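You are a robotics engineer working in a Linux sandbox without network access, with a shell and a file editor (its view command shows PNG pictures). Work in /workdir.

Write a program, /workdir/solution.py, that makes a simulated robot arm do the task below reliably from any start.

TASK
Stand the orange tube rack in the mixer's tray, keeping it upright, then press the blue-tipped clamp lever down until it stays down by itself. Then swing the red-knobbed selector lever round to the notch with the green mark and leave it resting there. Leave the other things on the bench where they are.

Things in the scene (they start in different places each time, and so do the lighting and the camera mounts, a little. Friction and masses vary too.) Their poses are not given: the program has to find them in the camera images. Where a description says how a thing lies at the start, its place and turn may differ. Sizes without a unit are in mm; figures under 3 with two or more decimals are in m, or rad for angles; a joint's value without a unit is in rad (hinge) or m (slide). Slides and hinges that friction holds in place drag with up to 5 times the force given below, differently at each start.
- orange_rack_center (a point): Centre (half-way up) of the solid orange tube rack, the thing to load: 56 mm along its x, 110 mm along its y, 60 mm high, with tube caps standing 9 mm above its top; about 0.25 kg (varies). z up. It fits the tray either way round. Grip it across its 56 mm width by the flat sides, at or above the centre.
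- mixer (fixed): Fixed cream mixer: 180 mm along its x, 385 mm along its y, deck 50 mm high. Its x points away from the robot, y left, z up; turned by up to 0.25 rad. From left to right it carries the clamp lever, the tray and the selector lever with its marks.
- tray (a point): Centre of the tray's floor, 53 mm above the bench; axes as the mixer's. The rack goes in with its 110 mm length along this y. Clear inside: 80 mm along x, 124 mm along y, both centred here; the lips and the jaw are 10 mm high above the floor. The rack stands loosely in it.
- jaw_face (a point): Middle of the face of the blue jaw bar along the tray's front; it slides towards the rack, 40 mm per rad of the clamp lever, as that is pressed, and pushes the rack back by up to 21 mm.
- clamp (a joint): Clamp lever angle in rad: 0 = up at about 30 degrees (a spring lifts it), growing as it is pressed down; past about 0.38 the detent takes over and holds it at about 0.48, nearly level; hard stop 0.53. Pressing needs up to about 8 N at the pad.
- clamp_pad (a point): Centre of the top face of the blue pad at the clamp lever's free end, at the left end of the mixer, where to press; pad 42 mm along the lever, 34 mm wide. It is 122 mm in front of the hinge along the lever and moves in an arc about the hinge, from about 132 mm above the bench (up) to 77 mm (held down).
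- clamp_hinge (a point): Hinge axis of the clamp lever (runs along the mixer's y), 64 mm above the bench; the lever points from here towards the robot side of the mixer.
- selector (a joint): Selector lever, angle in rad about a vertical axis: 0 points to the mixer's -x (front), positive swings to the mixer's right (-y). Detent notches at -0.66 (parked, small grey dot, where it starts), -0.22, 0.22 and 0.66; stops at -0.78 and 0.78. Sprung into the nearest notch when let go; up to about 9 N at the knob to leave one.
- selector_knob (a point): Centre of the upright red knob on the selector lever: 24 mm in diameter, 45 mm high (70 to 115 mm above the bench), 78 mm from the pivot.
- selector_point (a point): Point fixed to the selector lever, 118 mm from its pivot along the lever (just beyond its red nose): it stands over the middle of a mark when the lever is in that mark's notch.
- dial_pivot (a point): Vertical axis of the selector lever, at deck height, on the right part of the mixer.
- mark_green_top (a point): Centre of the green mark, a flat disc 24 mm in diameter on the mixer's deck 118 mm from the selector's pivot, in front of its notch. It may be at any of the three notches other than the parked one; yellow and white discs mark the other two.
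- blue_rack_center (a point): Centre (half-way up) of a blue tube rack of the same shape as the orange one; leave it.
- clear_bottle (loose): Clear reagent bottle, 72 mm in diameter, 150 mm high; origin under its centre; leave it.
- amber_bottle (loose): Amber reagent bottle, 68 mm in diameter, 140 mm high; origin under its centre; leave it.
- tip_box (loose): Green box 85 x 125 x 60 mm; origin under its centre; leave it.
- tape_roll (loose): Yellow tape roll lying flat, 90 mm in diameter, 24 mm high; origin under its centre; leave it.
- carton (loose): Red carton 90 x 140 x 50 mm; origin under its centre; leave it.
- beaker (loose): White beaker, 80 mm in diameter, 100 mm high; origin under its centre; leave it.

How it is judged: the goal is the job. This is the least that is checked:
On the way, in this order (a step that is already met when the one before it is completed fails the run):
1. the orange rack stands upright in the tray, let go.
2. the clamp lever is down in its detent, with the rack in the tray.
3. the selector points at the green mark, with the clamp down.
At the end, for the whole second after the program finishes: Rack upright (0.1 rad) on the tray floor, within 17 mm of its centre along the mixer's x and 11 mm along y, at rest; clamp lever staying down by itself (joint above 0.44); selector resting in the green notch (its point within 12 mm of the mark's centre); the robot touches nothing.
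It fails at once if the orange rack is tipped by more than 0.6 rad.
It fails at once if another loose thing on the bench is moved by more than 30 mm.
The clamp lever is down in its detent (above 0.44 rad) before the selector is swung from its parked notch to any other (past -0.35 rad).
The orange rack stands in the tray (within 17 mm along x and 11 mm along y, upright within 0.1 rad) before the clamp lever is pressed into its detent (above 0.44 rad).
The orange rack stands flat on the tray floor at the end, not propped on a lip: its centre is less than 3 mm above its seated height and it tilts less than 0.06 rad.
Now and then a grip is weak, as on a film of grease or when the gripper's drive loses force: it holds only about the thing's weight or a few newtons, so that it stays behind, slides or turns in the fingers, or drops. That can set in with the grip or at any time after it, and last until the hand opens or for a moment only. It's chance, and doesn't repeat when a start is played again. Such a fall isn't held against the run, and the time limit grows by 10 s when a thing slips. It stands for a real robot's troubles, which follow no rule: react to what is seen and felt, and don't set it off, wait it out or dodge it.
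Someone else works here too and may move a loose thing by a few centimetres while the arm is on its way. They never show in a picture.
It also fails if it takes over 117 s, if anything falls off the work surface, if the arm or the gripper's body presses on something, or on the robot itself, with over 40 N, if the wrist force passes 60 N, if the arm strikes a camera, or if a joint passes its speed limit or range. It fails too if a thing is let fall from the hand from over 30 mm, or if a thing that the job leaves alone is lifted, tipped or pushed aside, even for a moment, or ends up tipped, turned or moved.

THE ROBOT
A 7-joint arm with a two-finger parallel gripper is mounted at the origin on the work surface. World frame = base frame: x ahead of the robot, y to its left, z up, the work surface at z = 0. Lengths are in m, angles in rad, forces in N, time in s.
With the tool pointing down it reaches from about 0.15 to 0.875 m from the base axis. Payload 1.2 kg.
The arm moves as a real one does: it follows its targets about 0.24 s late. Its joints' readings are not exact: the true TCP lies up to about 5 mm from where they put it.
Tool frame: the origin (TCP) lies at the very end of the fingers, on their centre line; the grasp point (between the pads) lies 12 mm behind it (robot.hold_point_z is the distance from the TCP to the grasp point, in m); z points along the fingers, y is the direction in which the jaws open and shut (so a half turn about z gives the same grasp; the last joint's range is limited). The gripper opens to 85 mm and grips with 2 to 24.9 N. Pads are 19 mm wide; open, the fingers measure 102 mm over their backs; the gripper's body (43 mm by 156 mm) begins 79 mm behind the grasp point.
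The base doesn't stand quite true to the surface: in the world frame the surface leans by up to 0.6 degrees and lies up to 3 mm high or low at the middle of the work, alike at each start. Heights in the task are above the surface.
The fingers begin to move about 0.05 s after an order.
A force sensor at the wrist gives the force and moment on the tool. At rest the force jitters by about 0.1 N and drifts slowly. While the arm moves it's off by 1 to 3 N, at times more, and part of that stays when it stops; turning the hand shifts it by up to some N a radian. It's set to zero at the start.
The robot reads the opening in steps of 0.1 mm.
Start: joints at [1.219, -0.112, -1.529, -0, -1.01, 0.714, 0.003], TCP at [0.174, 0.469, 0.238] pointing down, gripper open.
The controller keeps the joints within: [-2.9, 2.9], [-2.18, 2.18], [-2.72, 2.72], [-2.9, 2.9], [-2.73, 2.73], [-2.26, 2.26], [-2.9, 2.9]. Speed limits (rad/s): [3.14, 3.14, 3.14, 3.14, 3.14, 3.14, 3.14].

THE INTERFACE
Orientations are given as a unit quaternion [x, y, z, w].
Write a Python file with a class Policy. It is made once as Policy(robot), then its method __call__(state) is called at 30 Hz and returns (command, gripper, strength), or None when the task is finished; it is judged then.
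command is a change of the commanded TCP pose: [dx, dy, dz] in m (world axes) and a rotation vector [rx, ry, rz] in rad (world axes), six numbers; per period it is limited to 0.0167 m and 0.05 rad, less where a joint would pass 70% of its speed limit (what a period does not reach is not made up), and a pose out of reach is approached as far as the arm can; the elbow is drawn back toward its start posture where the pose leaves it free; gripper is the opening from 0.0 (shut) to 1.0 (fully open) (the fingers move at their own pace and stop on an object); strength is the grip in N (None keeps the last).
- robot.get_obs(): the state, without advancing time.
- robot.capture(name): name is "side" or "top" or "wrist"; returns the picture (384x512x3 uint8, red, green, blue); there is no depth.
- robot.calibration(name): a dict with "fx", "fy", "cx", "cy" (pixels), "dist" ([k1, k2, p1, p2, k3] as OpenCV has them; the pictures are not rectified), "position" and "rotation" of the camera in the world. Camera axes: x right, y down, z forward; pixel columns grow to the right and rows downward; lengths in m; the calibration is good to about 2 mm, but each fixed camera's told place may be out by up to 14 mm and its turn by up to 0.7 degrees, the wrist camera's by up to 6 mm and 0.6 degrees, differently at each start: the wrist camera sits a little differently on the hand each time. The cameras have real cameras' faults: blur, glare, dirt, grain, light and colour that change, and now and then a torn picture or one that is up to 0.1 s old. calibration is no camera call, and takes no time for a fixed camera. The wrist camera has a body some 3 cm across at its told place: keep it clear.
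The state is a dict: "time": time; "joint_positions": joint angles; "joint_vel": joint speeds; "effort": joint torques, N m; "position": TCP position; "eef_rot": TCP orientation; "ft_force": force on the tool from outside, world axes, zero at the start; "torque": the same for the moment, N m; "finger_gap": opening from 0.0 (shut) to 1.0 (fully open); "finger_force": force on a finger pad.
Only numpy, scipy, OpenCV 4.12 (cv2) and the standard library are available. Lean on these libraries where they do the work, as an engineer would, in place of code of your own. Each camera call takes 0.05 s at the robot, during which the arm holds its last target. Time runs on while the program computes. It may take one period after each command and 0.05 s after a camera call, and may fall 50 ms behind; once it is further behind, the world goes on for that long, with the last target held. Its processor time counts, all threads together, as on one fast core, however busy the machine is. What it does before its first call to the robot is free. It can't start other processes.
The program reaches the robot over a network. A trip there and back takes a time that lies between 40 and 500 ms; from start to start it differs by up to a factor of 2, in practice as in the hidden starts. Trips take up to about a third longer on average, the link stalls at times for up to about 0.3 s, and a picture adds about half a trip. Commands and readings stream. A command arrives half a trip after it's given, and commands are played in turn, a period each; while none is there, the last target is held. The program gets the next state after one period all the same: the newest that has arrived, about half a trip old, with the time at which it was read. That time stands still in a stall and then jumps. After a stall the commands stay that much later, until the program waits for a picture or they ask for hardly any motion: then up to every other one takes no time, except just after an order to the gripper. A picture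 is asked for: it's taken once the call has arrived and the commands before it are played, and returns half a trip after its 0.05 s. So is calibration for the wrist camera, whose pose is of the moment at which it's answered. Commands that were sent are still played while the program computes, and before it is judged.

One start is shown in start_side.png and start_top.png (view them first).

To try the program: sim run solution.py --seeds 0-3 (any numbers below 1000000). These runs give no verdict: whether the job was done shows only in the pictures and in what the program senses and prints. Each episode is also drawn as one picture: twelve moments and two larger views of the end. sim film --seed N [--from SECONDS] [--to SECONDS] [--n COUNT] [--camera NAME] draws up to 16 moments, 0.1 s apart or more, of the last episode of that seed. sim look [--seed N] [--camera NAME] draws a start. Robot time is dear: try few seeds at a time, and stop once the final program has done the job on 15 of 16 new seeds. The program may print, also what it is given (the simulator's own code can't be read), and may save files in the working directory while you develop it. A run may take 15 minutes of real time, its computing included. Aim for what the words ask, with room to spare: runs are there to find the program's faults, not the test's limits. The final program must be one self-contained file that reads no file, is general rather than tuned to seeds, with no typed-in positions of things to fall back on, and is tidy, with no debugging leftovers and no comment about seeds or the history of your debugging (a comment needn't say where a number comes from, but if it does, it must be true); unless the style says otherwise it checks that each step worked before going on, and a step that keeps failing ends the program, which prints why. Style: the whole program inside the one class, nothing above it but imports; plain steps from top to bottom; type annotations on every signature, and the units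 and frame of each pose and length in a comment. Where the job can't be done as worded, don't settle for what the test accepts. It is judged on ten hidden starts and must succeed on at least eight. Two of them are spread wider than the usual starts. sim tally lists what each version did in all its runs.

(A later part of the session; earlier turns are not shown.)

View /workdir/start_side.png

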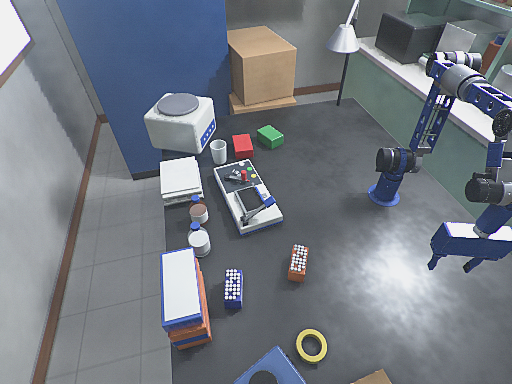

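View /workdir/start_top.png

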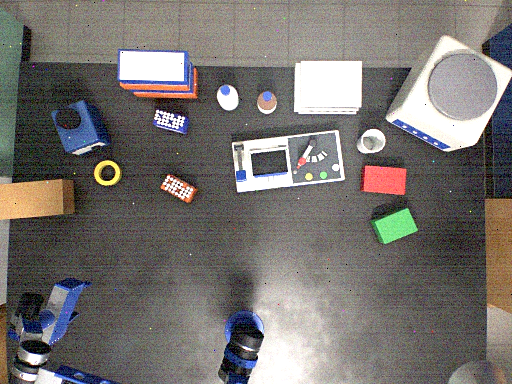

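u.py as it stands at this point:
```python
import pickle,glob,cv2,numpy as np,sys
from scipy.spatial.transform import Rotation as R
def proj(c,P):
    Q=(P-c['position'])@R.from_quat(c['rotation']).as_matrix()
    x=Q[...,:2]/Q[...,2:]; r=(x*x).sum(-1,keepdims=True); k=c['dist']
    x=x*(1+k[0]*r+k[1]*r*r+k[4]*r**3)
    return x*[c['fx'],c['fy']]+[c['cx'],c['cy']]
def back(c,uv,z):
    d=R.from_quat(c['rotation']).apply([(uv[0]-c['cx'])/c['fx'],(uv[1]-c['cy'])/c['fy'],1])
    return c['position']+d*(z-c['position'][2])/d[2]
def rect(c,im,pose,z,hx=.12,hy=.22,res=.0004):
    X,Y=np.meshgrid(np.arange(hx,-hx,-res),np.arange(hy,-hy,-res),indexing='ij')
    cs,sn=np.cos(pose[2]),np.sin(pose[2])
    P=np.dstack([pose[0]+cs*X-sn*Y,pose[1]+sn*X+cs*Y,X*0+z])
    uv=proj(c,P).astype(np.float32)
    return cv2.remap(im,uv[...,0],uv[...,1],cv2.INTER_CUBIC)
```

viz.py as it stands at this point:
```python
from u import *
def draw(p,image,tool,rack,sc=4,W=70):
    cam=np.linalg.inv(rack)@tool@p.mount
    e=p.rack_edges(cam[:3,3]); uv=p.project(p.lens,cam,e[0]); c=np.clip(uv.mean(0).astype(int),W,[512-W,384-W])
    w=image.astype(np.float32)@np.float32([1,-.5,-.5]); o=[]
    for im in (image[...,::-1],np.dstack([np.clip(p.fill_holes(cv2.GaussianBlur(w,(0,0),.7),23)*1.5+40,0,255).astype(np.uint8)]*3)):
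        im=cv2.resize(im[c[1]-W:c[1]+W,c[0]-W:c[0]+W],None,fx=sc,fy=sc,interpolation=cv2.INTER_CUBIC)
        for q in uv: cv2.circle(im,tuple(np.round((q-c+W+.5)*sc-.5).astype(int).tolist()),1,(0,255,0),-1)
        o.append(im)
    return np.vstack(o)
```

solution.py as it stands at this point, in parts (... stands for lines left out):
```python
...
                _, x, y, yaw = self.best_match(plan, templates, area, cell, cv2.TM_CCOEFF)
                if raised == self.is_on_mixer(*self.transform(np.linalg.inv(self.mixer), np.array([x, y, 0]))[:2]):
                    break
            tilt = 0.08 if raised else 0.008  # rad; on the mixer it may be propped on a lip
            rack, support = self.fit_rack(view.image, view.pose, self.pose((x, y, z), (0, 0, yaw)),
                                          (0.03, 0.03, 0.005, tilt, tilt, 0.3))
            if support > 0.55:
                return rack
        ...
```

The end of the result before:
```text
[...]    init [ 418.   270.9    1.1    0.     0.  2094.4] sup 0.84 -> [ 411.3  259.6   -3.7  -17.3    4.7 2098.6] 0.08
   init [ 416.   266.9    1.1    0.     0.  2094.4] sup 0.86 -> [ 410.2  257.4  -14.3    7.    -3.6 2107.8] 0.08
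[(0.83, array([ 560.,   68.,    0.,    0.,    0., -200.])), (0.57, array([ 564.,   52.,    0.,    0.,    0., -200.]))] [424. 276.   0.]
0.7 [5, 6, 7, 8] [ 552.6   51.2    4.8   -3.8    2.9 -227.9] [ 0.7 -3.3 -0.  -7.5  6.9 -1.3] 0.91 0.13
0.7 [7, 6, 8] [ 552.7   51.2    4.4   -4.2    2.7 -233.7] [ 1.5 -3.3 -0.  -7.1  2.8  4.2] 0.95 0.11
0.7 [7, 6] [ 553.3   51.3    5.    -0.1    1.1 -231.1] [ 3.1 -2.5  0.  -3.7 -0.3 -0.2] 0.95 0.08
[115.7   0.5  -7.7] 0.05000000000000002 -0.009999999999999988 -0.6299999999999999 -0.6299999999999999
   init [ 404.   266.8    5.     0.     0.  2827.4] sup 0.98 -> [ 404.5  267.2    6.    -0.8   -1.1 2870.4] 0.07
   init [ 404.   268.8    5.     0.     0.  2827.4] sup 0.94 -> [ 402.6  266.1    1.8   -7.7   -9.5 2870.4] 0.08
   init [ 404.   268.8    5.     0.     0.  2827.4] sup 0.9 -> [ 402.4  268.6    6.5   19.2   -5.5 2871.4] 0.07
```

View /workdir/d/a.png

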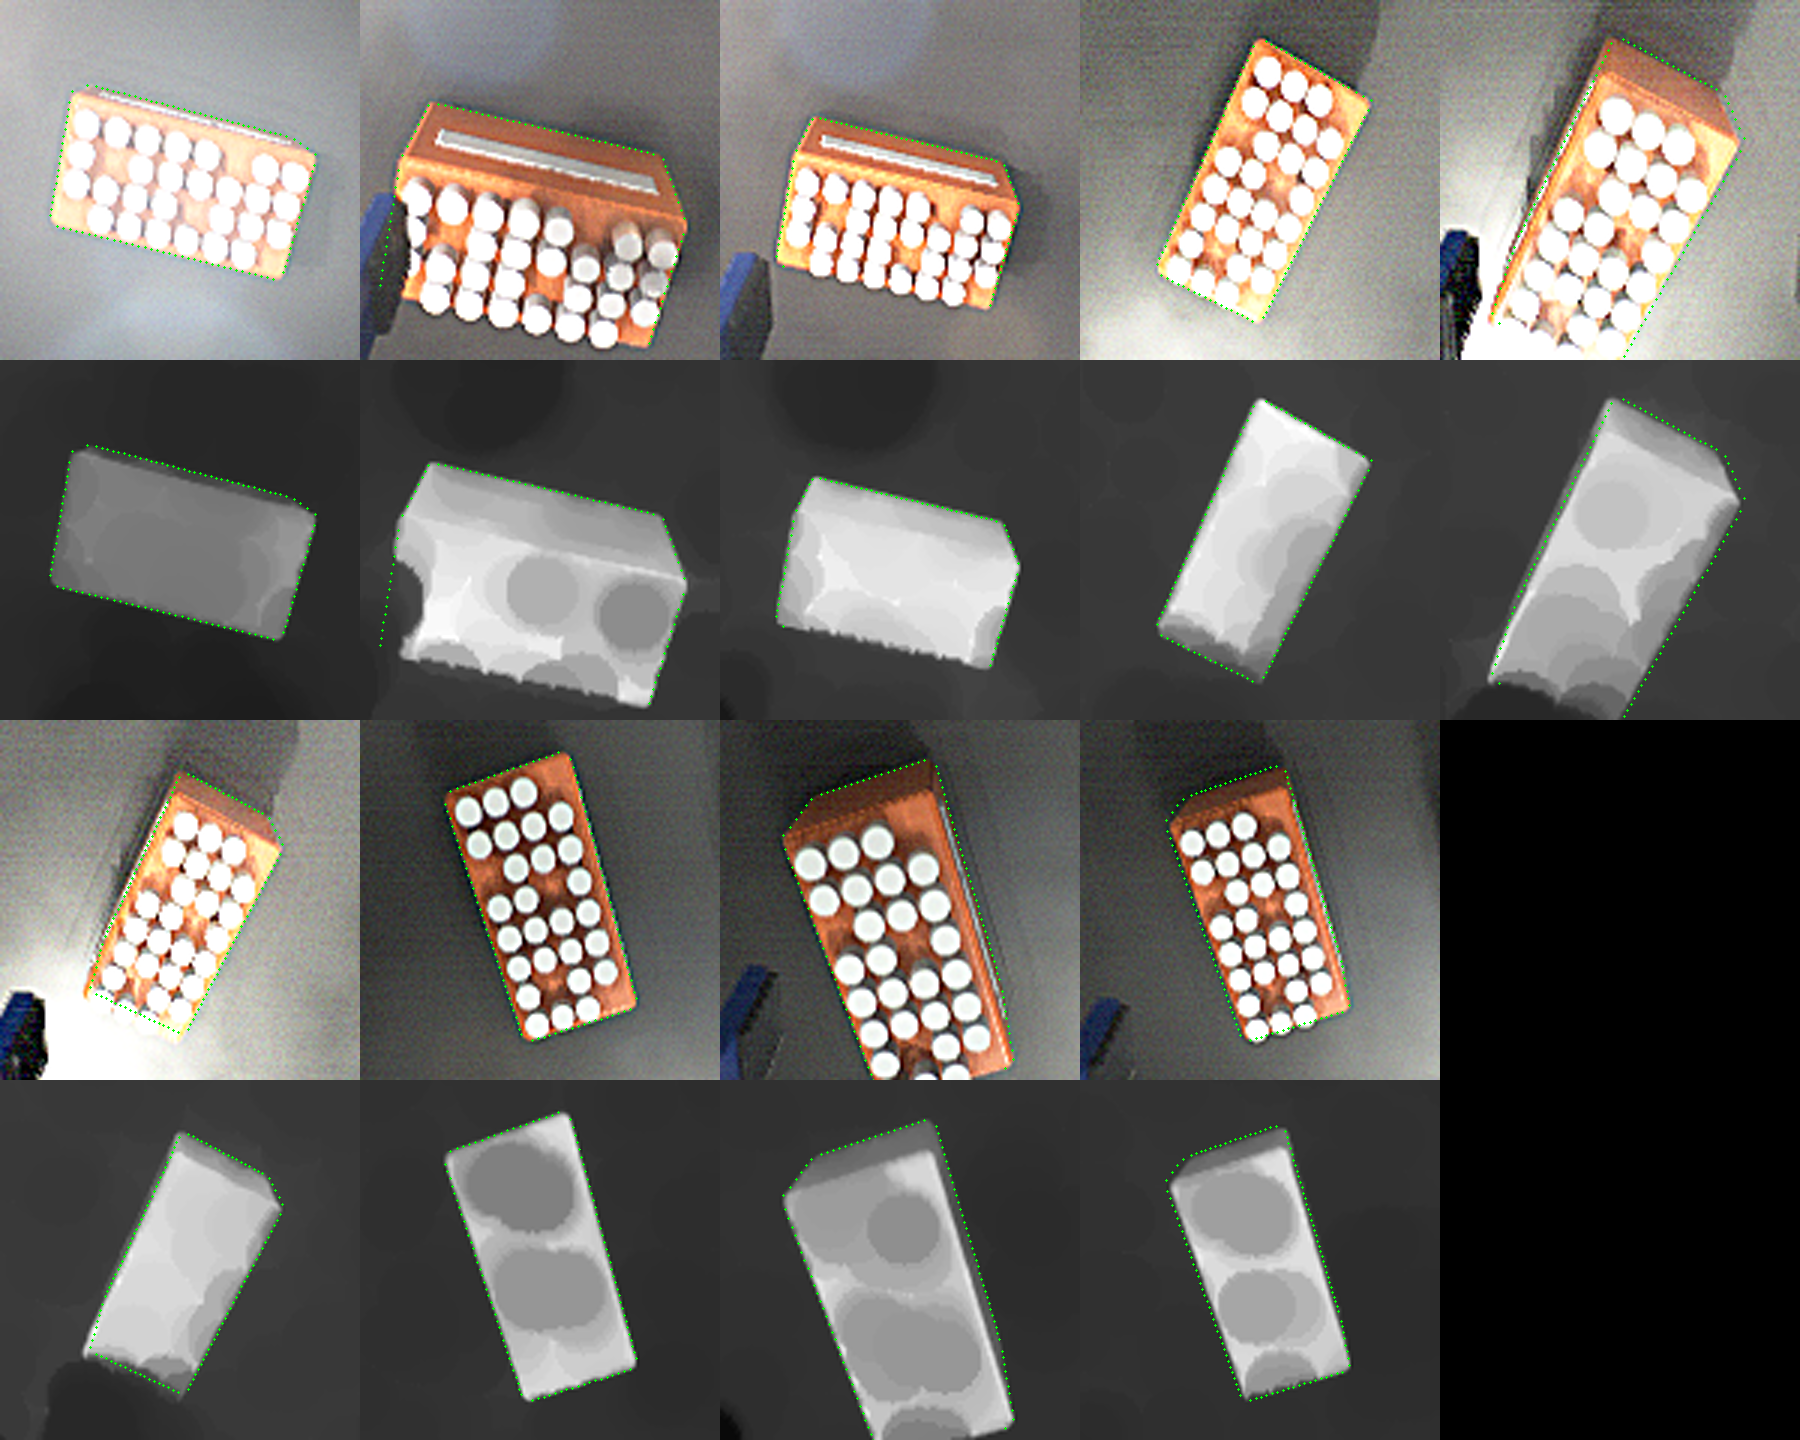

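```bash
cd /workdir; python3 - <<'E'
s=open('solution.py').read()
s=s.replace('''            tilt = 0.08 if raised else 0.008  # rad; on the mixer it may be propped on a lip
''','''            lift, tilt = (0.002, 0.02) if raised else (0.001, 0.003)  # m, rad; a lip may prop it up
''').replace("(0.03, 0.03, 0.005, tilt, tilt, 0.3)","(0.03, 0.03, lift, tilt, tilt, 0.3)")
open('solution.py','w').write(s)
E
cat > tail.py <<'E'

import pickle as _pk, time as _tm
_B=Policy
def _v6(M): return np.round(np.r_[M[:3,3],Rotation.from_matrix(M[:3,:3]).as_rotvec()]*1e3,1).tolist()
class Policy(_B):
    def __init__(s,r):
        super().__init__(r); s.log=[]; s.views=[]; s.fits=[]; s.msgs=[]
    def __call__(s,st):
        s.log.append((st,s.target.copy(),s.opening))
        try: o=super().__call__(st)
        except Exception:
            import traceback; traceback.print_exc(); o=None
        if o is None: _pk.dump(dict(log=s.log,views=s.views,fits=s.fits,mixer=s.mixer,mount=s.mount,lens=s.lens,msgs=s.msgs),open('d/run_%d.pkl'%(_tm.time()*1000),'wb'))
        return o
    def report(s,t): s.msgs.append((s.state['time'],t)); super().report(t)
    def wrist_view(s):
        v=super().wrist_view(); s.views.append((s.state['time'],v.image,v.pose)); return v
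    def fit_rack(s,im,tool,g,sp):
        r=super().fit_rack(im,tool,g,sp); s.fits.append((s.state['time'],im,tool,g,sp,r))
        if np.allclose(tool,np.eye(4)): s.report('   held guess %s fit %s sup %.2f'%(_v6(np.linalg.inv(g)@r[0]),_v6(r[0])[:3],r[1]))
        else: s.report('   rack %s sup %.2f'%(_v6(r[0]),r[1]))
        return r
E
cat > dev.sh <<'E'
cat solution.py tail.py > dev.py; sim run dev.py --seeds $1
E
sh dev.sh 0
```

```text
seed 0: ran (68.14 s, 0.92 s of it while the program computed)
  peaks (forces smoothed over 0.04 s; joint_speed as a share of its limit): {'wrist_N': 7.2, 'joint_speed': 0.45}
  printed:
      8.5 s  mixer measured (92% of its edges), green at 0.22 rad
     12.1 s     rack [534.0, 256.5, 4.6, -0.4, -0.7, 2854.4] sup 0.82
     13.9 s     rack [527.6, 224.7, 4.6, 0.1, 0.1, 2666.7] sup 0.23
     14.4 s     rack [514.0, 208.5, 4.8, 0.0, 0.0, 2199.1] sup 0.00
     14.4 s  lost sight of the rack
     16.9 s     rack [534.3, 255.3, 4.9, -0.2, -0.5, 2848.7] sup 0.78
     18.8 s     rack [534.1, 255.3, 5.1, -0.7, -1.7, 2852.0] sup 0.70
     22.1 s     held guess [-0.2, -1.0, 0.5, -44.9, 1.3, 4.7] fit [-0.5, -0.2, 31.7] sup 0.89
     23.7 s     held guess [-0.1, 2.0, -27.3, -51.9, -3.8, -5.8] fit [0.2, -0.4, 59.1] sup 0.76
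     23.7 s  the rack is slipping; setting it down to grip again
     27.8 s     rack [535.7, 253.9, 4.6, -0.3, -0.9, 2844.1] sup 0.80
     29.7 s     rack [535.4, 253.6, 5.0, -0.8, -1.8, 2846.5] sup 0.74
     33.1 s     held guess [-0.0, -1.2, 0.5, -43.2, -0.6, 9.9] fit [-0.4, -0.0, 31.9] sup 0.87
     34.6 s     held guess [-0.1, 0.3, -0.9, 4.7, -0.0, 0.1] fit [-0.1, -0.2, 32.8] sup 0.78
     38.7 s     held guess [0.0, -0.1, 0.1, -5.0, -0.2, -3.1] fit [-0.2, -0.1, 32.8] sup 0.95
     40.9 s     held guess [0.1, 1.4, -2.2, 38.1, -7.6, 2.4] fit [1.1, -0.0, 35.0] sup 0.90
     46.7 s     rack [533.3, -160.4, 58.7, -8.1, 0.2, 2892.3] sup 0.93
     46.7 s  rack [-0.5  2.2  1.3] mm off the tray's middle, tilt 0.013 rad
     55.7 s  clamp at 0.50 rad
     56.2 s  selector at -0.62 rad
     66.7 s  selector at 0.23 rad
     66.7 s  done
seed 0 drawn, picture: /workdir/pics/film_7_0.png
1 run
```

View /workdir/pics/film_7_0.png

```bash
cd /workdir; cat > vr.py <<'E'
from u import *
import viz
from solution import Policy
k=int(sys.argv[1]) if len(sys.argv)>1 else -1
D=pickle.load(open(sorted(glob.glob('d/run_*'))[k],'rb')); p=Policy(None);p.lens=D['lens'];p.mount=D['mount'];p.mixer=D['mixer']
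o=[]
for t,im,tool,g,sp,r in D['fits']:
    cam=np.linalg.inv(r[0])@tool@p.mount; uv=p.project(p.lens,cam,p.rack_edges(cam[:3,3])[0])
    a=cv2.resize(im[90:330,150:360,::-1],None,fx=2,fy=2,interpolation=cv2.INTER_CUBIC)
    for q in uv: cv2.circle(a,tuple(np.round((q-(150,90)+.5)*2-.5).astype(int).tolist()),1,(0,255,0),-1)
    cv2.putText(a,'%.1f %.2f'%(t,r[1]),(5,20),0,.7,(0,255,255),2);o.append(a)
o+=[o[0]*0]*(-len(o)%4);cv2.imwrite('d/a.png',np.vstack([np.hstack(o[i:i+4]) for i in range(0,len(o),4)]))
E
python3 vr.py; cat > lg.py <<'E'
from u import *
np.set_printoptions(suppress=True,linewidth=200,precision=1)
D=pickle.load(open(sorted(glob.glob('d/run_*'))[int(sys.argv[1])],'rb'));a,b,n=map(float,sys.argv[2:5]);I=np.linalg.inv(D['mixer'])
for st,T,o in D['log'][::int(n)]:
    if a<st['time']<b: print('%.2f'%st['time'],(I@np.r_[st['position'],1])[:3]*1e3,(T[:3,3]-st['position'])*1e3,st['ft_force'],'gap %.1f/%.0f F %.1f v %.3f'%(st['finger_gap']*85,o*1e3,st['finger_force'],abs(st['joint_vel']).max()))
E
python3 lg.py -1 18.5 26 5; python3 lg.py -1 41 64 6
```

View /workdir/d/a.png

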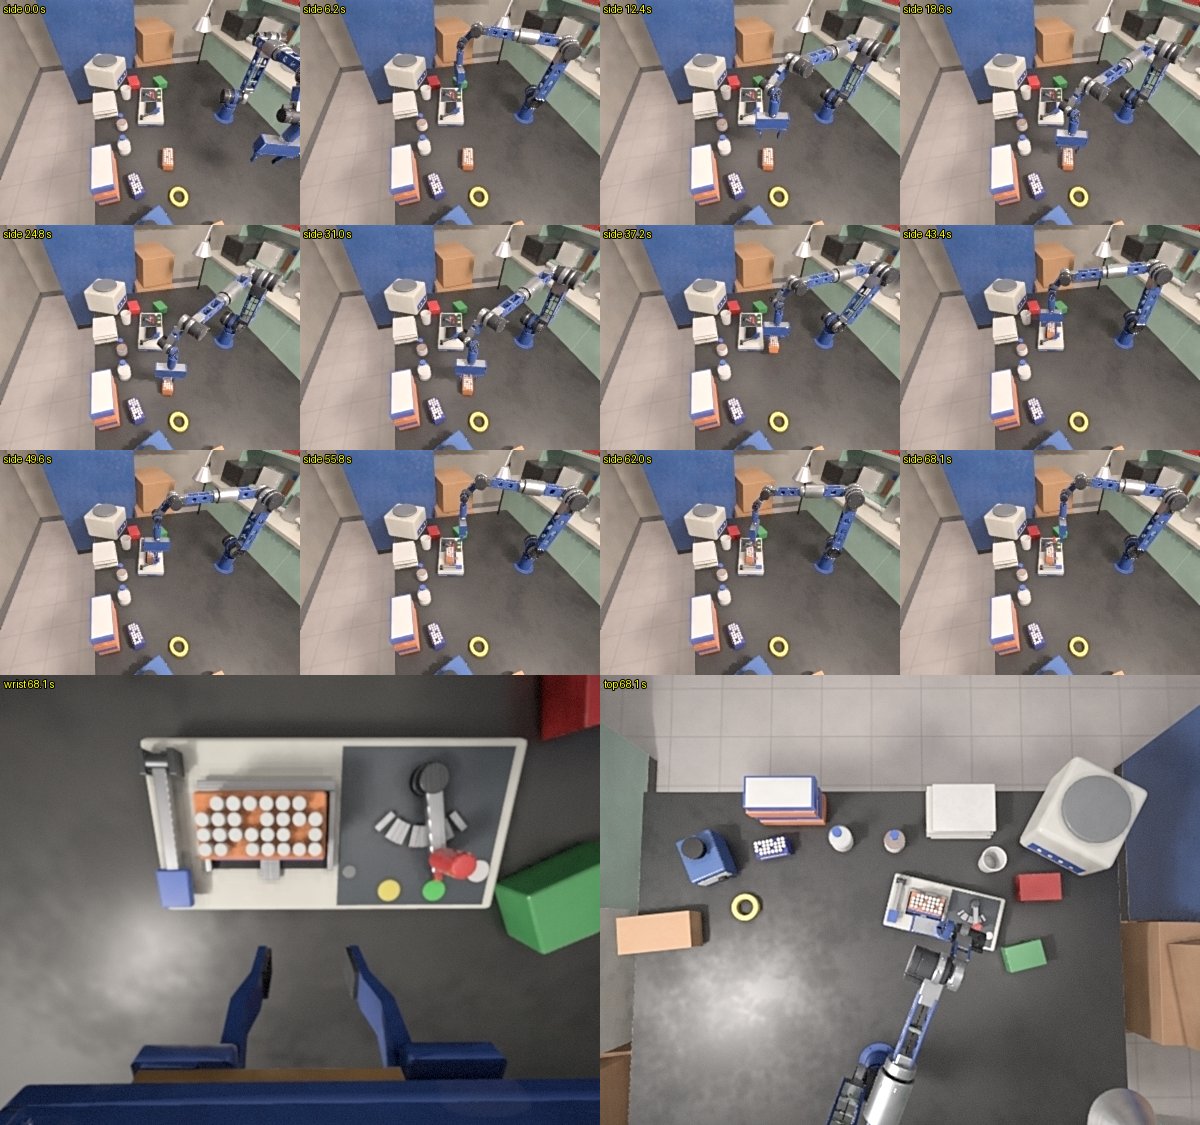

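```text
19.02 [-98.2 470.  107.9] [-0.5  0.3 -6.5] [-0.4 -0.2  0.1] gap 76.0/76 F 0.0 v 0.001
19.19 [-98.2 470.  107.9] [ -0.9   1.7 -23.4] [-0.5 -0.1  0.1] gap 76.0/76 F 0.0 v 0.001
19.32 [-98.  470.3 106.5] [ -1.2   1.6 -25.1] [-0.5 -0.3  0.1] gap 76.0/76 F 0.0 v 0.040
19.51 [-98.7 470.8  96.5] [ -0.5   1.1 -18.9] [-0.3 -0.2  0.4] gap 76.0/76 F 0.0 v 0.077
19.68 [-99.1 471.5  85.9] [ -0.2   0.4 -14.5] [-0.8  0.4 -0.4] gap 76.0/76 F 0.0 v 0.054
19.86 [-99.  472.1  80. ] [ -0.4  -0.2 -16.3] [-0.7 -0.2 -0.1] gap 76.0/76 F 0.0 v 0.034
20.02 [-99.1 472.3  75.6] [ -0.4  -0.4 -20.1] [-0.6  0.3 -0.2] gap 76.0/76 F 0.0 v 0.031
20.18 [-99.  472.5  70.9] [ -0.5  -0.5 -23.1] [-0.4 -0.2  0.6] gap 76.0/76 F 0.0 v 0.042
20.32 [-99.1 472.5  64.8] [ -0.4  -0.5 -23.2] [-0.2  0.2 -0. ] gap 76.0/76 F 0.0 v 0.052
20.48 [-99.1 472.5  57.4] [ -0.3  -0.5 -19.6] [-0.7  0.   0.2] gap 76.0/76 F 0.0 v 0.054
20.68 [-99.1 472.5  48.2] [ -0.3  -0.5 -11.1] [-0.  -0.  -0.4] gap 76.0/76 F 0.0 v 0.048
20.85 [-99.1 472.6  41.8] [-0.2 -0.4 -4.7] [-0.5 -0.2  0.6] gap 76.0/76 F 0.0 v 0.037
21.02 [-99.1 472.6  37.4] [-0.2 -0.4 -0.4] [-0.7  0.3  0.1] gap 76.0/76 F 0.0 v 0.019
21.18 [-99.  472.7  35.9] [-0.3 -0.5  1.1] [-0.6  0.2  0.2] gap 76.0/0 F 0.0 v 0.008
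21.36 [-99.  472.7  35.5] [-0.3 -0.5  1.6] [-0.6  0.3  0.4] gap 76.0/0 F 0.0 v 0.003
21.52 [-99.  472.7  35.3] [-0.3 -0.5  1.8] [-0.6  0.4  0.2] gap 63.9/0 F 0.0 v 0.002
21.66 [-99.  472.7  35.3] [-0.3 -0.5  1.8] [-0.7  0.4  0.2] gap 56.1/0 F 24.9 v 0.003
22.40 [-99.  472.7  35.3] [ 0.1  0.4 14.3] [-0.7  0.4  0.9] gap 56.3/0 F 7.4 v 0.006
22.56 [-98.9 472.7  35.3] [ 0.5  1.2 26.8] [-0.6  0.2  0.9] gap 56.3/0 F 7.4 v 0.005
22.73 [-99.8 471.5  35.4] [ 1.6  2.2 26.6] [-0.2  0.1 -0.5] gap 56.3/0 F 7.4 v 0.155
22.89 [-100.2  469.    46.2] [ 2.5  4.4 15.8] [-0.6  0.9 -0.6] gap 56.1/0 F 7.4 v 0.216
23.04 [-99.1 473.8  55.4] [0.3 0.  6.7] [-1.  -0.6 -0.4] gap 56.1/0 F 7.4 v 0.099
23.26 [-99.8 476.2  59.3] [ 0.3 -2.5  2.8] [-0.7  0.5 -0.8] gap 56.0/0 F 7.4 v 0.025
23.96 [-98.9 474.4  60.2] [0.1 0.6 6. ] [-0.6  0.7 -0.9] gap 56.0/0 F 7.4 v 0.002
24.06 [-98.8 474.3  60.2] [ 0.5  2.6 13.2] [-0.9  0.6 -1.1] gap 56.0/0 F 7.4 v 0.002
24.06 [-98.8 474.3  60.2] [ 0.5  2.7 13.6] [-0.9  0.6 -1.1] gap 56.0/0 F 7.4 v 0.002
24.46 [-97.3 474.5  64.5] [-0.8 -0.8 -1.8] [-1.1 -0.4  0.7] gap 46.2/76 F 7.7 v 0.069
24.60 [-97.3 474.3  65.1] [-0.7 -0.6 -2.4] [-0.6  0.2 -0.8] gap 46.2/76 F 7.3 v 0.107
24.77 [-97.3 475.   69. ] [-0.9 -1.3 -6.4] [-1.  -0.3 -1.1] gap 46.0/76 F 7.4 v 0.073
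24.96 [-98.8 477.5  66.9] [-0.1 -4.1 -4.2] [-0.7  0.3 -0.9] gap 57.0/76 F 0.0 v 0.051
25.12 [-97.4 476.9  64.4] [-1.2 -3.2 -1. ] [-0.7 -0.1 -0.8] gap 74.4/76 F 0.0 v 0.025
25.29 [-98.  475.8  62.1] [-0.4 -2.2 23.3] [-0.5 -0.1 -0.6] gap 76.0/76 F 0.0 v 0.015
25.43 [-98.2 475.4  61.3] [-0.  -1.8 64.5] [-0.5  0.1 -0.7] gap 76.0/76 F 0.0 v 0.012
25.62 [-98.  474.3  61.2] [ -0.   -0.8 106.7] [-0.  -0.  -0.7] gap 76.0/76 F 0.0 v 0.050
25.78 [-100.1  471.7   73.2] [  2.6   1.2 121.7] [-0.7  0.7 -1.6] gap 76.0/76 F 0.0 v 0.198
25.78 [-100.1  471.7   73.2] [  0.9  -4.7 124.5] [-0.7  0.7 -1.6] gap 76.0/76 F 0.0 v 0.198
41.13 [ -0.2  68.2 111.1] [-0.3 -0.8 -6.5] [-1.   0.5 -3.2] gap 56.1/0 F 24.9 v 0.001
41.32 [ -0.2  68.2 111.1] [-0.3 -0.8 -8. ] [-1.   0.5 -3.2] gap 56.1/0 F 24.9 v 0.001
41.51 [  1.5  68.7 110.1] [-2.1 -0.9 -7.1] [-1.1  0.4 -3.1] gap 56.1/0 F 24.9 v 0.118
41.68 [  1.   67.6 104.8] [-1.3  0.1 -1.8] [-1.  -0.1 -3.5] gap 56.1/0 F 24.9 v 0.059
41.92 [ -0.1  65.1 102.1] [0.4 2.2 0.9] [-0.9 -1.1 -3. ] gap 56.1/0 F 24.9 v 0.033
42.13 [ -0.2  68.1 101.5] [-0.2 -0.7  1. ] [-0.6 -0.3 -3.2] gap 56.1/0 F 24.9 v 0.023
42.27 [ -0.5  70.2 101.5] [-0.4 -2.8 -1.2] [-0.5  0.6 -2.8] gap 56.1/0 F 24.9 v 0.025
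42.53 [ -0.3  70.1 101.2] [-0.7 -2.7 -4.4] [-1.1 -0.1 -3. ] gap 56.1/0 F 24.9 v 0.010
42.69 [ -0.4  69.8 100. ] [-0.5 -2.4 -7.1] [-0.5  0.3 -2.8] gap 56.1/0 F 24.9 v 0.016
42.93 [-0.3 68.7 96.8] [-0.3 -1.3 -7.4] [-0.9  0.4 -3.1] gap 56.1/0 F 24.9 v 0.021
43.12 [-0.3 68.2 93.3] [-0.2 -0.9 -6.5] [-1.   0.5 -3. ] gap 56.1/0 F 24.9 v 0.025
43.33 [-0.3 68.1 89.5] [-0.2 -0.7 -3.5] [-0.7  0.3 -2.6] gap 56.1/0 F 24.9 v 0.021
43.49 [-0.3 68.1 87.1] [-0.2 -0.7 -1. ] [-0.8  0.4 -3. ] gap 56.1/0 F 24.9 v 0.017
43.73 [-0.3 68.1 85.1] [-0.2 -0.7  1. ] [-1.   0.4 -2.2] gap 56.1/0 F 24.9 v 0.034
43.88 [-0.2 68.1 85. ] [-0.3 -0.7  1. ] [-1.   0.1 -1.7] gap 56.1/76 F 24.9 v 0.007
44.12 [-0.2 68.1 85. ] [-0.2 -0.7  1.1] [-1.3 -0.  -0.6] gap 56.1/76 F 24.9 v 0.003
44.30 [ 1.2 67.9 85.1] [-1.6 -0.2  1. ] [-0.8  0.3 -0.2] gap 59.7/76 F 0.0 v 0.105
44.53 [ 0.6 68.  84.9] [-1.  -0.4  7.8] [-0.7  0.4 -0. ] gap 75.7/76 F 0.0 v 0.016
44.71 [ 0.3 68.  84.6] [-0.7 -0.5 47.9] [-0.8  0.1 -0.1] gap 76.0/76 F 0.0 v 0.008
44.93 [-0.8 68.1 84.4] [ 0.4 -0.8 94. ] [-0.5  0.5 -0.5] gap 76.0/76 F 0.0 v 0.058
45.07 [-5.  68.1 93.8] [  4.2  -2.6 101.7] [-1.1 -0.5 -0.1] gap 76.0/76 F 0.0 v 0.190
45.30 [  0.1  67.5 142.5] [ -7.3 -26.2  52.9] [-1.7  0.9 -0.7] gap 76.0/76 F 0.0 v 0.323
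45.49 [  0.5  67.2 177.6] [-15.2 -54.8  17.8] [-1.2 -0.9  0.4] gap 76.0/76 F 0.0 v 0.187
45.72 [ -1.2  56.7 190.8] [-11.9 -47.9   4.6] [-0.9  1.2 -0.2] gap 76.0/76 F 0.0 v 0.218
45.93 [ -1.5  27.6 194.3] [ -4.6 -19.7   0.9] [-1.4  0.4 -0.3] gap 76.0/76 F 0.0 v 0.259
46.09 [ -2.3  10.4 193.8] [ 0.3 -3.2  1.3] [-1.2 -0.8  0. ] gap 76.0/76 F 0.0 v 0.092
46.31 [ -1.3  10.2 193.4] [-0.6 -2.8  1.7] [-0.8 -0.1 -0.1] gap 76.0/76 F 0.0 v 0.023
47.04 [ -1.1   9.5 193.4] [ 0.9 18.4  0.1] [-0.9  0.1  0.1] gap 76.0/0 F 0.0 v 0.014
47.22 [ -1.2   8.6 193.4] [ 4.  71.2  0.3] [-0.8  0.5 -0. ] gap 72.4/0 F 0.0 v 0.002
47.42 [ -0.7  10.4 194.3] [  6.2 126.5  -0.4] [ 0.4 -0.2  0.9] gap 48.0/0 F 0.0 v 0.213
47.64 [ -8.5  57.8 194.7] [  4.1 110.6  -0.3] [-0.8 -0.7 -0.4] gap 18.6/0 F 0.0 v 0.453
47.84 [-17.5 110.4 195.5] [  0.2  58.2 -16.3] [-0.2  0.9 -0.3] gap 0.7/0 F 0.0 v 0.494
48.04 [-26.  150.8 195.9] [ -1.4  16.7 -47.8] [-0.3  1.1  0.7] gap 0.4/0 F 0.0 v 0.238
48.25 [-30.5 163.  186. ] [ -0.    3.8 -44.1] [-0.8 -0.3 -0.1] gap 0.4/0 F 0.0 v 0.185
48.43 [-31.1 164.4 165. ] [  0.4   2.4 -23.1] [-0.2  0.  -0.5] gap 0.4/0 F 0.0 v 0.202
48.63 [-31.5 164.6 147.6] [ 0.9  2.2 -5.7] [-0.5 -0.7  0. ] gap 0.4/0 F 0.0 v 0.061
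48.83 [-31.1 164.9 143.4] [ 0.4  2.1 -1.5] [-0.9  0.3  0.2] gap 0.4/0 F 0.0 v 0.014
49.01 [-31.1 165.1 142.4] [-0.6  2.1 -1.8] [-0.7  0.3  0.4] gap 0.4/0 F 0.0 v 0.004
49.22 [-31.  165.3 141.9] [-2.8  2.4 -4. ] [-1.   0.6  0.3] gap 0.4/0 F 0.0 v 0.011
49.40 [-31.5 166.5 140.2] [-5.6  1.8 -6.5] [-0.8 -0.1  0.4] gap 0.4/0 F 0.0 v 0.019
49.62 [-33.1 167.1 136.6] [-7.6  1.7 -8.2] [-0.9  0.4  0.2] gap 0.4/0 F 0.0 v 0.042
49.83 [-34.5 167.2 134.1] [ -9.8   2.1 -12.1] [-0.7 -0.1  2. ] gap 0.4/0 F 0.8 v 0.063
50.00 [-36.6 167.2 130.8] [-11.1   2.4 -15.7] [ 0.  -0.1  1.7] gap 0.4/0 F 0.8 v 0.076
50.24 [-40.4 167.3 124.2] [-10.5   2.2 -16.5] [1.2 0.  1.3] gap 0.4/0 F 0.8 v 0.086
50.44 [-44.8 167.3 117.6] [ -8.6   1.7 -17.2] [1.4 0.1 1.2] gap 0.4/0 F 0.9 v 0.090
50.62 [-48.2 167.3 111.2] [ -7.2   1.4 -17.5] [1.  0.  2.7] gap 0.4/0 F 1.7 v 0.081
50.73 [-48.8 167.3 109.3] [ -7.9   1.5 -21.5] [0.7 0.2 6.8] gap 0.4/0 F 3.1 v 0.074
51.02 [-52.4 167.4  97.9] [ -5.2   0.7 -14.7] [ 1.1 -0.4  3.5] gap 0.4/0 F 1.9 v 0.075
51.21 [-53.7 167.5  92.4] [ -4.3   0.5 -12.1] [ 2.  -0.5  2.5] gap 0.4/0 F 1.3 v 0.052
51.44 [-60.6 166.9  85.5] [ 2.5 -0.5 -6. ] [0.  0.3 1. ] gap 0.4/0 F 0.6 v 0.061
51.63 [-61.3 166.9  80.5] [ 3.2 -0.7 -1.1] [-0.9  0.4  0.6] gap 0.4/0 F 0.2 v 0.031
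51.84 [-59.2 167.5  78.1] [ 1.1 -0.7  1.3] [-1.1 -0.2 -0.1] gap 0.4/0 F 0.0 v 0.062
52.04 [-58.3 168.4  77.7] [-0.  -1.4  8.2] [-1.1  0.1 -0.1] gap 0.4/0 F 0.0 v 0.012
52.22 [-58.1 168.4  77.7] [-0.2 -1.4 47.6] [-0.9  0.3 -0.2] gap 0.4/0 F 0.0 v 0.003
52.44 [-60.8 167.6  78.2] [ 2.5 -1.2 94.6] [-1.2 -0.5  0.3] gap 0.4/0 F 0.0 v 0.114
52.64 [-58.9 167.3 105.8] [ 0.6 -0.6 90.1] [-0.3  0.   0.1] gap 0.4/0 F 0.0 v 0.299
52.79 [-57.7 167.1 139.4] [-2.2 -4.7 56.5] [-0.3  0.8 -0.2] gap 0.4/0 F 0.0 v 0.335
53.04 [-57.4 166.8 182.2] [ -6.5 -16.   13.7] [-1.  -0.1  0.4] gap 0.4/0 F 0.0 v 0.144
53.24 [-58.9 163.7 191. ] [-10.1 -30.2   4.9] [-0.3 -0.1 -0.2] gap 0.4/0 F 0.0 v 0.239
53.44 [-59.5 155.4 193.4] [-14.2 -42.2   2.4] [-0.3  0.2  0.7] gap 0.4/0 F 0.0 v 0.547
53.63 [-59.2 141.9 196.3] [-18.4 -50.1  -0.5] [1.4 0.7 0.7] gap 0.4/0 F 0.0 v 0.797
53.83 [-60.3 123.  197. ] [-19.7 -52.3  -1.3] [ 2.2 -1.4 -0.3] gap 0.4/0 F 0.0 v 0.965
54.03 [-62.  101.7 196.9] [-18.8 -49.4  -1.4] [ 3.9 -1.6  1. ] gap 0.4/0 F 0.0 v 1.030
54.23 [-63.8  80.  196.8] [-16.1 -41.3  -1.4] [ 5.7 -3.6  0.6] gap 0.4/0 F 0.0 v 1.037
54.43 [-65.5  60.1 196.6] [-11.5 -28.   -1.4] [ 6.2 -4.7 -0.1] gap 0.4/0 F 0.0 v 0.816
54.64 [-67.2  41.9 196.5] [ -5.6 -10.9  -1.4] [ 5.6 -7.  -0.1] gap 0.4/0 F 0.0 v 0.626
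54.83 [-68.4  31.8 196.4] [-2.  -1.3 -1.4] [ 6.1 -7.4 -0.2] gap 0.4/0 F 0.0 v 0.320
54.98 [-69.   29.2 195.9] [-0.8  1.  -0.9] [ 5.8 -7.6  0. ] gap 0.4/0 F 0.0 v 0.120
55.24 [-70.1  29.5 194. ] [0.3 0.4 1. ] [ 5.9 -7.6  0. ] gap 0.4/0 F 0.0 v 0.016
56.37 [-70.   30.6 193.5] [  6.3 -17.   -6.7] [ 6.2 -8.1  0.1] gap 0.4/46 F 0.0 v 0.006
56.58 [-69.9  30.  192.9] [ 19.9 -51.  -23.3] [ 6.4 -8.   0.1] gap 9.6/46 F 0.0 v 0.040
56.76 [-69.5  26.2 188.5] [ 32.6 -78.2 -34.4] [ 6.5 -8.3  0.8] gap 32.9/46 F 0.0 v 0.428
56.97 [-55.5   6.6 176.1] [ 26.8 -63.6 -25.9] [ 4.9 -7.8 -0.1] gap 45.7/46 F 0.0 v 0.796
57.16 [-35.9 -19.7 160.8] [ 14.2 -33.3 -10.7] [ 4.9 -9.4  0.3] gap 46.0/46 F 0.0 v 0.881
57.36 [-23.3 -44.8 148.8] [ 8.  -5.9  1.2] [  4.2 -12.7  -0.8] gap 46.0/46 F 0.0 v 0.364
57.57 [-17.  -47.7 146.8] [ 2.7 -1.5  3.2] [  4.3 -12.7   0.5] gap 46.0/46 F 0.0 v 0.075
57.77 [-14.7 -47.9 148. ] [ 0.4 -0.7  2. ] [  4.4 -11.8   0.1] gap 46.0/46 F 0.0 v 0.018
57.93 [-14.1 -47.7 148.2] [-0.6 -0.1 -3.1] [  4.4 -11.8  -0. ] gap 46.0/46 F 0.0 v 0.007
58.17 [-13.7 -46.9 148.2] [ -1.2  -1.  -10.5] [  4.1 -12.    0.3] gap 46.0/46 F 0.0 v 0.008
58.35 [-13.2 -46.7 147.8] [ -1.7  -1.3 -20.6] [  4.4 -11.7   0.7] gap 46.0/46 F 0.0 v 0.016
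58.54 [-11.8 -48.2 146. ] [ -2.7   0.4 -30.5] [  4.1 -11.9   0.7] gap 46.0/46 F 0.0 v 0.046
58.73 [-13.2 -48.5 137.7] [ -1.2   0.2 -33.7] [  3.7 -11.7   0.2] gap 46.0/46 F 0.0 v 0.076
58.94 [-13.7 -48.6 125.7] [ -0.6   0.1 -31.3] [  4.5 -11.6  -0. ] gap 46.0/46 F 0.0 v 0.079
59.12 [-13.8 -48.7 115. ] [ -0.4   0.  -26.7] [  4.4 -12.2   0.5] gap 46.0/46 F 0.0 v 0.077
59.37 [-13.7 -48.7 101.8] [ -0.4   0.2 -14.8] [  4.2 -11.7   0.3] gap 46.0/46 F 0.0 v 0.063
59.56 [-13.6 -48.8  93.7] [-0.4  0.3 -6.7] [  3.9 -11.8   0.1] gap 46.0/46 F 0.0 v 0.043
59.77 [-13.6 -48.8  88.9] [-0.4  0.4 -1.9] [  4.3 -11.7  -0.1] gap 46.0/46 F 0.0 v 0.017
59.96 [-13.5 -48.9  87.7] [-0.5  0.4 -0.7] [  4.4 -12.1   0.1] gap 46.0/0 F 0.0 v 0.004
60.17 [-13.5 -48.9  87.4] [-0.5  0.4 -0.4] [  4.4 -11.9  -0. ] gap 39.0/0 F 0.0 v 0.001
60.38 [-11.4 -46.2  87.3] [-3.1 -1.7 -0.3] [ 7.4 -8.4 -1. ] gap 23.7/0 F 24.9 v 0.002
60.53 [-11.4 -46.2  87.3] [-3.9 -2.3 -0.3] [ 8.  -7.8 -0.9] gap 23.7/0 F 24.9 v 0.001
60.77 [-11.4 -46.2  87.3] [-6.4 -4.6 -0.3] [ 7.9 -7.8 -0.8] gap 23.7/0 F 24.9 v 0.001
60.98 [-11.4 -46.2  87.3] [-10.1  -8.5  -0.2] [ 8.  -7.8 -0.5] gap 23.7/0 F 24.9 v 0.004
61.15 [-12.1 -47.   87.3] [-13.7 -13.1  -0.1] [ 7.6 -7.6  2.3] gap 23.7/0 F 24.9 v 0.203
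61.37 [-14.9 -50.9  87.2] [-14.4 -16.5  -0. ] [ 7.4 -6.5  4.3] gap 23.7/0 F 24.9 v 0.380
61.56 [-18.2 -56.4  87.1] [-13.8 -19.2   0. ] [ 7.3 -7.4  3.5] gap 23.7/0 F 24.9 v 0.495
61.77 [-21.9 -63.9  87.1] [-11.6 -20.5   0.1] [ 7.1 -6.2  3.8] gap 23.7/0 F 24.9 v 0.576
61.92 [-24.  -69.6  87. ] [-10.4 -23.1   0.2] [ 6.8 -6.7  3.9] gap 23.7/0 F 24.9 v 0.608
62.16 [-26.2 -77.4  86.9] [ -7.7 -22.7   0.3] [ 9.7 -3.2  3.7] gap 23.7/0 F 24.9 v 0.482
62.27 [-27.  -82.2  86.9] [ -6.3 -23.6   0.3] [ 9.4 -3.4  4.6] gap 23.7/0 F 24.9 v 0.637
62.58 [-27.9 -94.3  86.8] [ -2.8 -15.5   0.3] [ 8.7 -4.8  4.6] gap 23.7/0 F 24.9 v 0.444
62.77 [ -27.7 -100.1   86.7] [ -1.6 -10.8   0.4] [ 8.9 -5.   4.1] gap 23.7/0 F 24.9 v 0.383
62.97 [ -27.2 -104.8   86.6] [-1.  -6.1  0.4] [ 8.2 -3.5  3.9] gap 23.7/0 F 24.9 v 0.255
63.17 [ -26.8 -107.8   86.6] [-0.6 -3.   0.4] [ 8.6 -2.7  4. ] gap 23.7/0 F 24.9 v 0.089
63.38 [ -26.6 -110.5   86.6] [-0.2 -0.4  0.4] [ 8.7 -3.6  2.5] gap 23.7/0 F 24.9 v 0.204
63.58 [ -26.6 -110.5   86.6] [-0.2 -0.4  0.4] [ 9.1 -2.7  2.1] gap 23.7/46 F 24.9 v 0.002
63.76 [ -27.1 -111.1   86.6] [0.4 0.1 0.4] [ 8.5 -3.9 -0.4] gap 24.7/46 F 1.0 v 0.939
63.91 [ -29.7 -116.    86.3] [4.1 4.2 0.7] [ 5.7 -6.  -0.2] gap 40.9/46 F 0.0 v 0.047
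```

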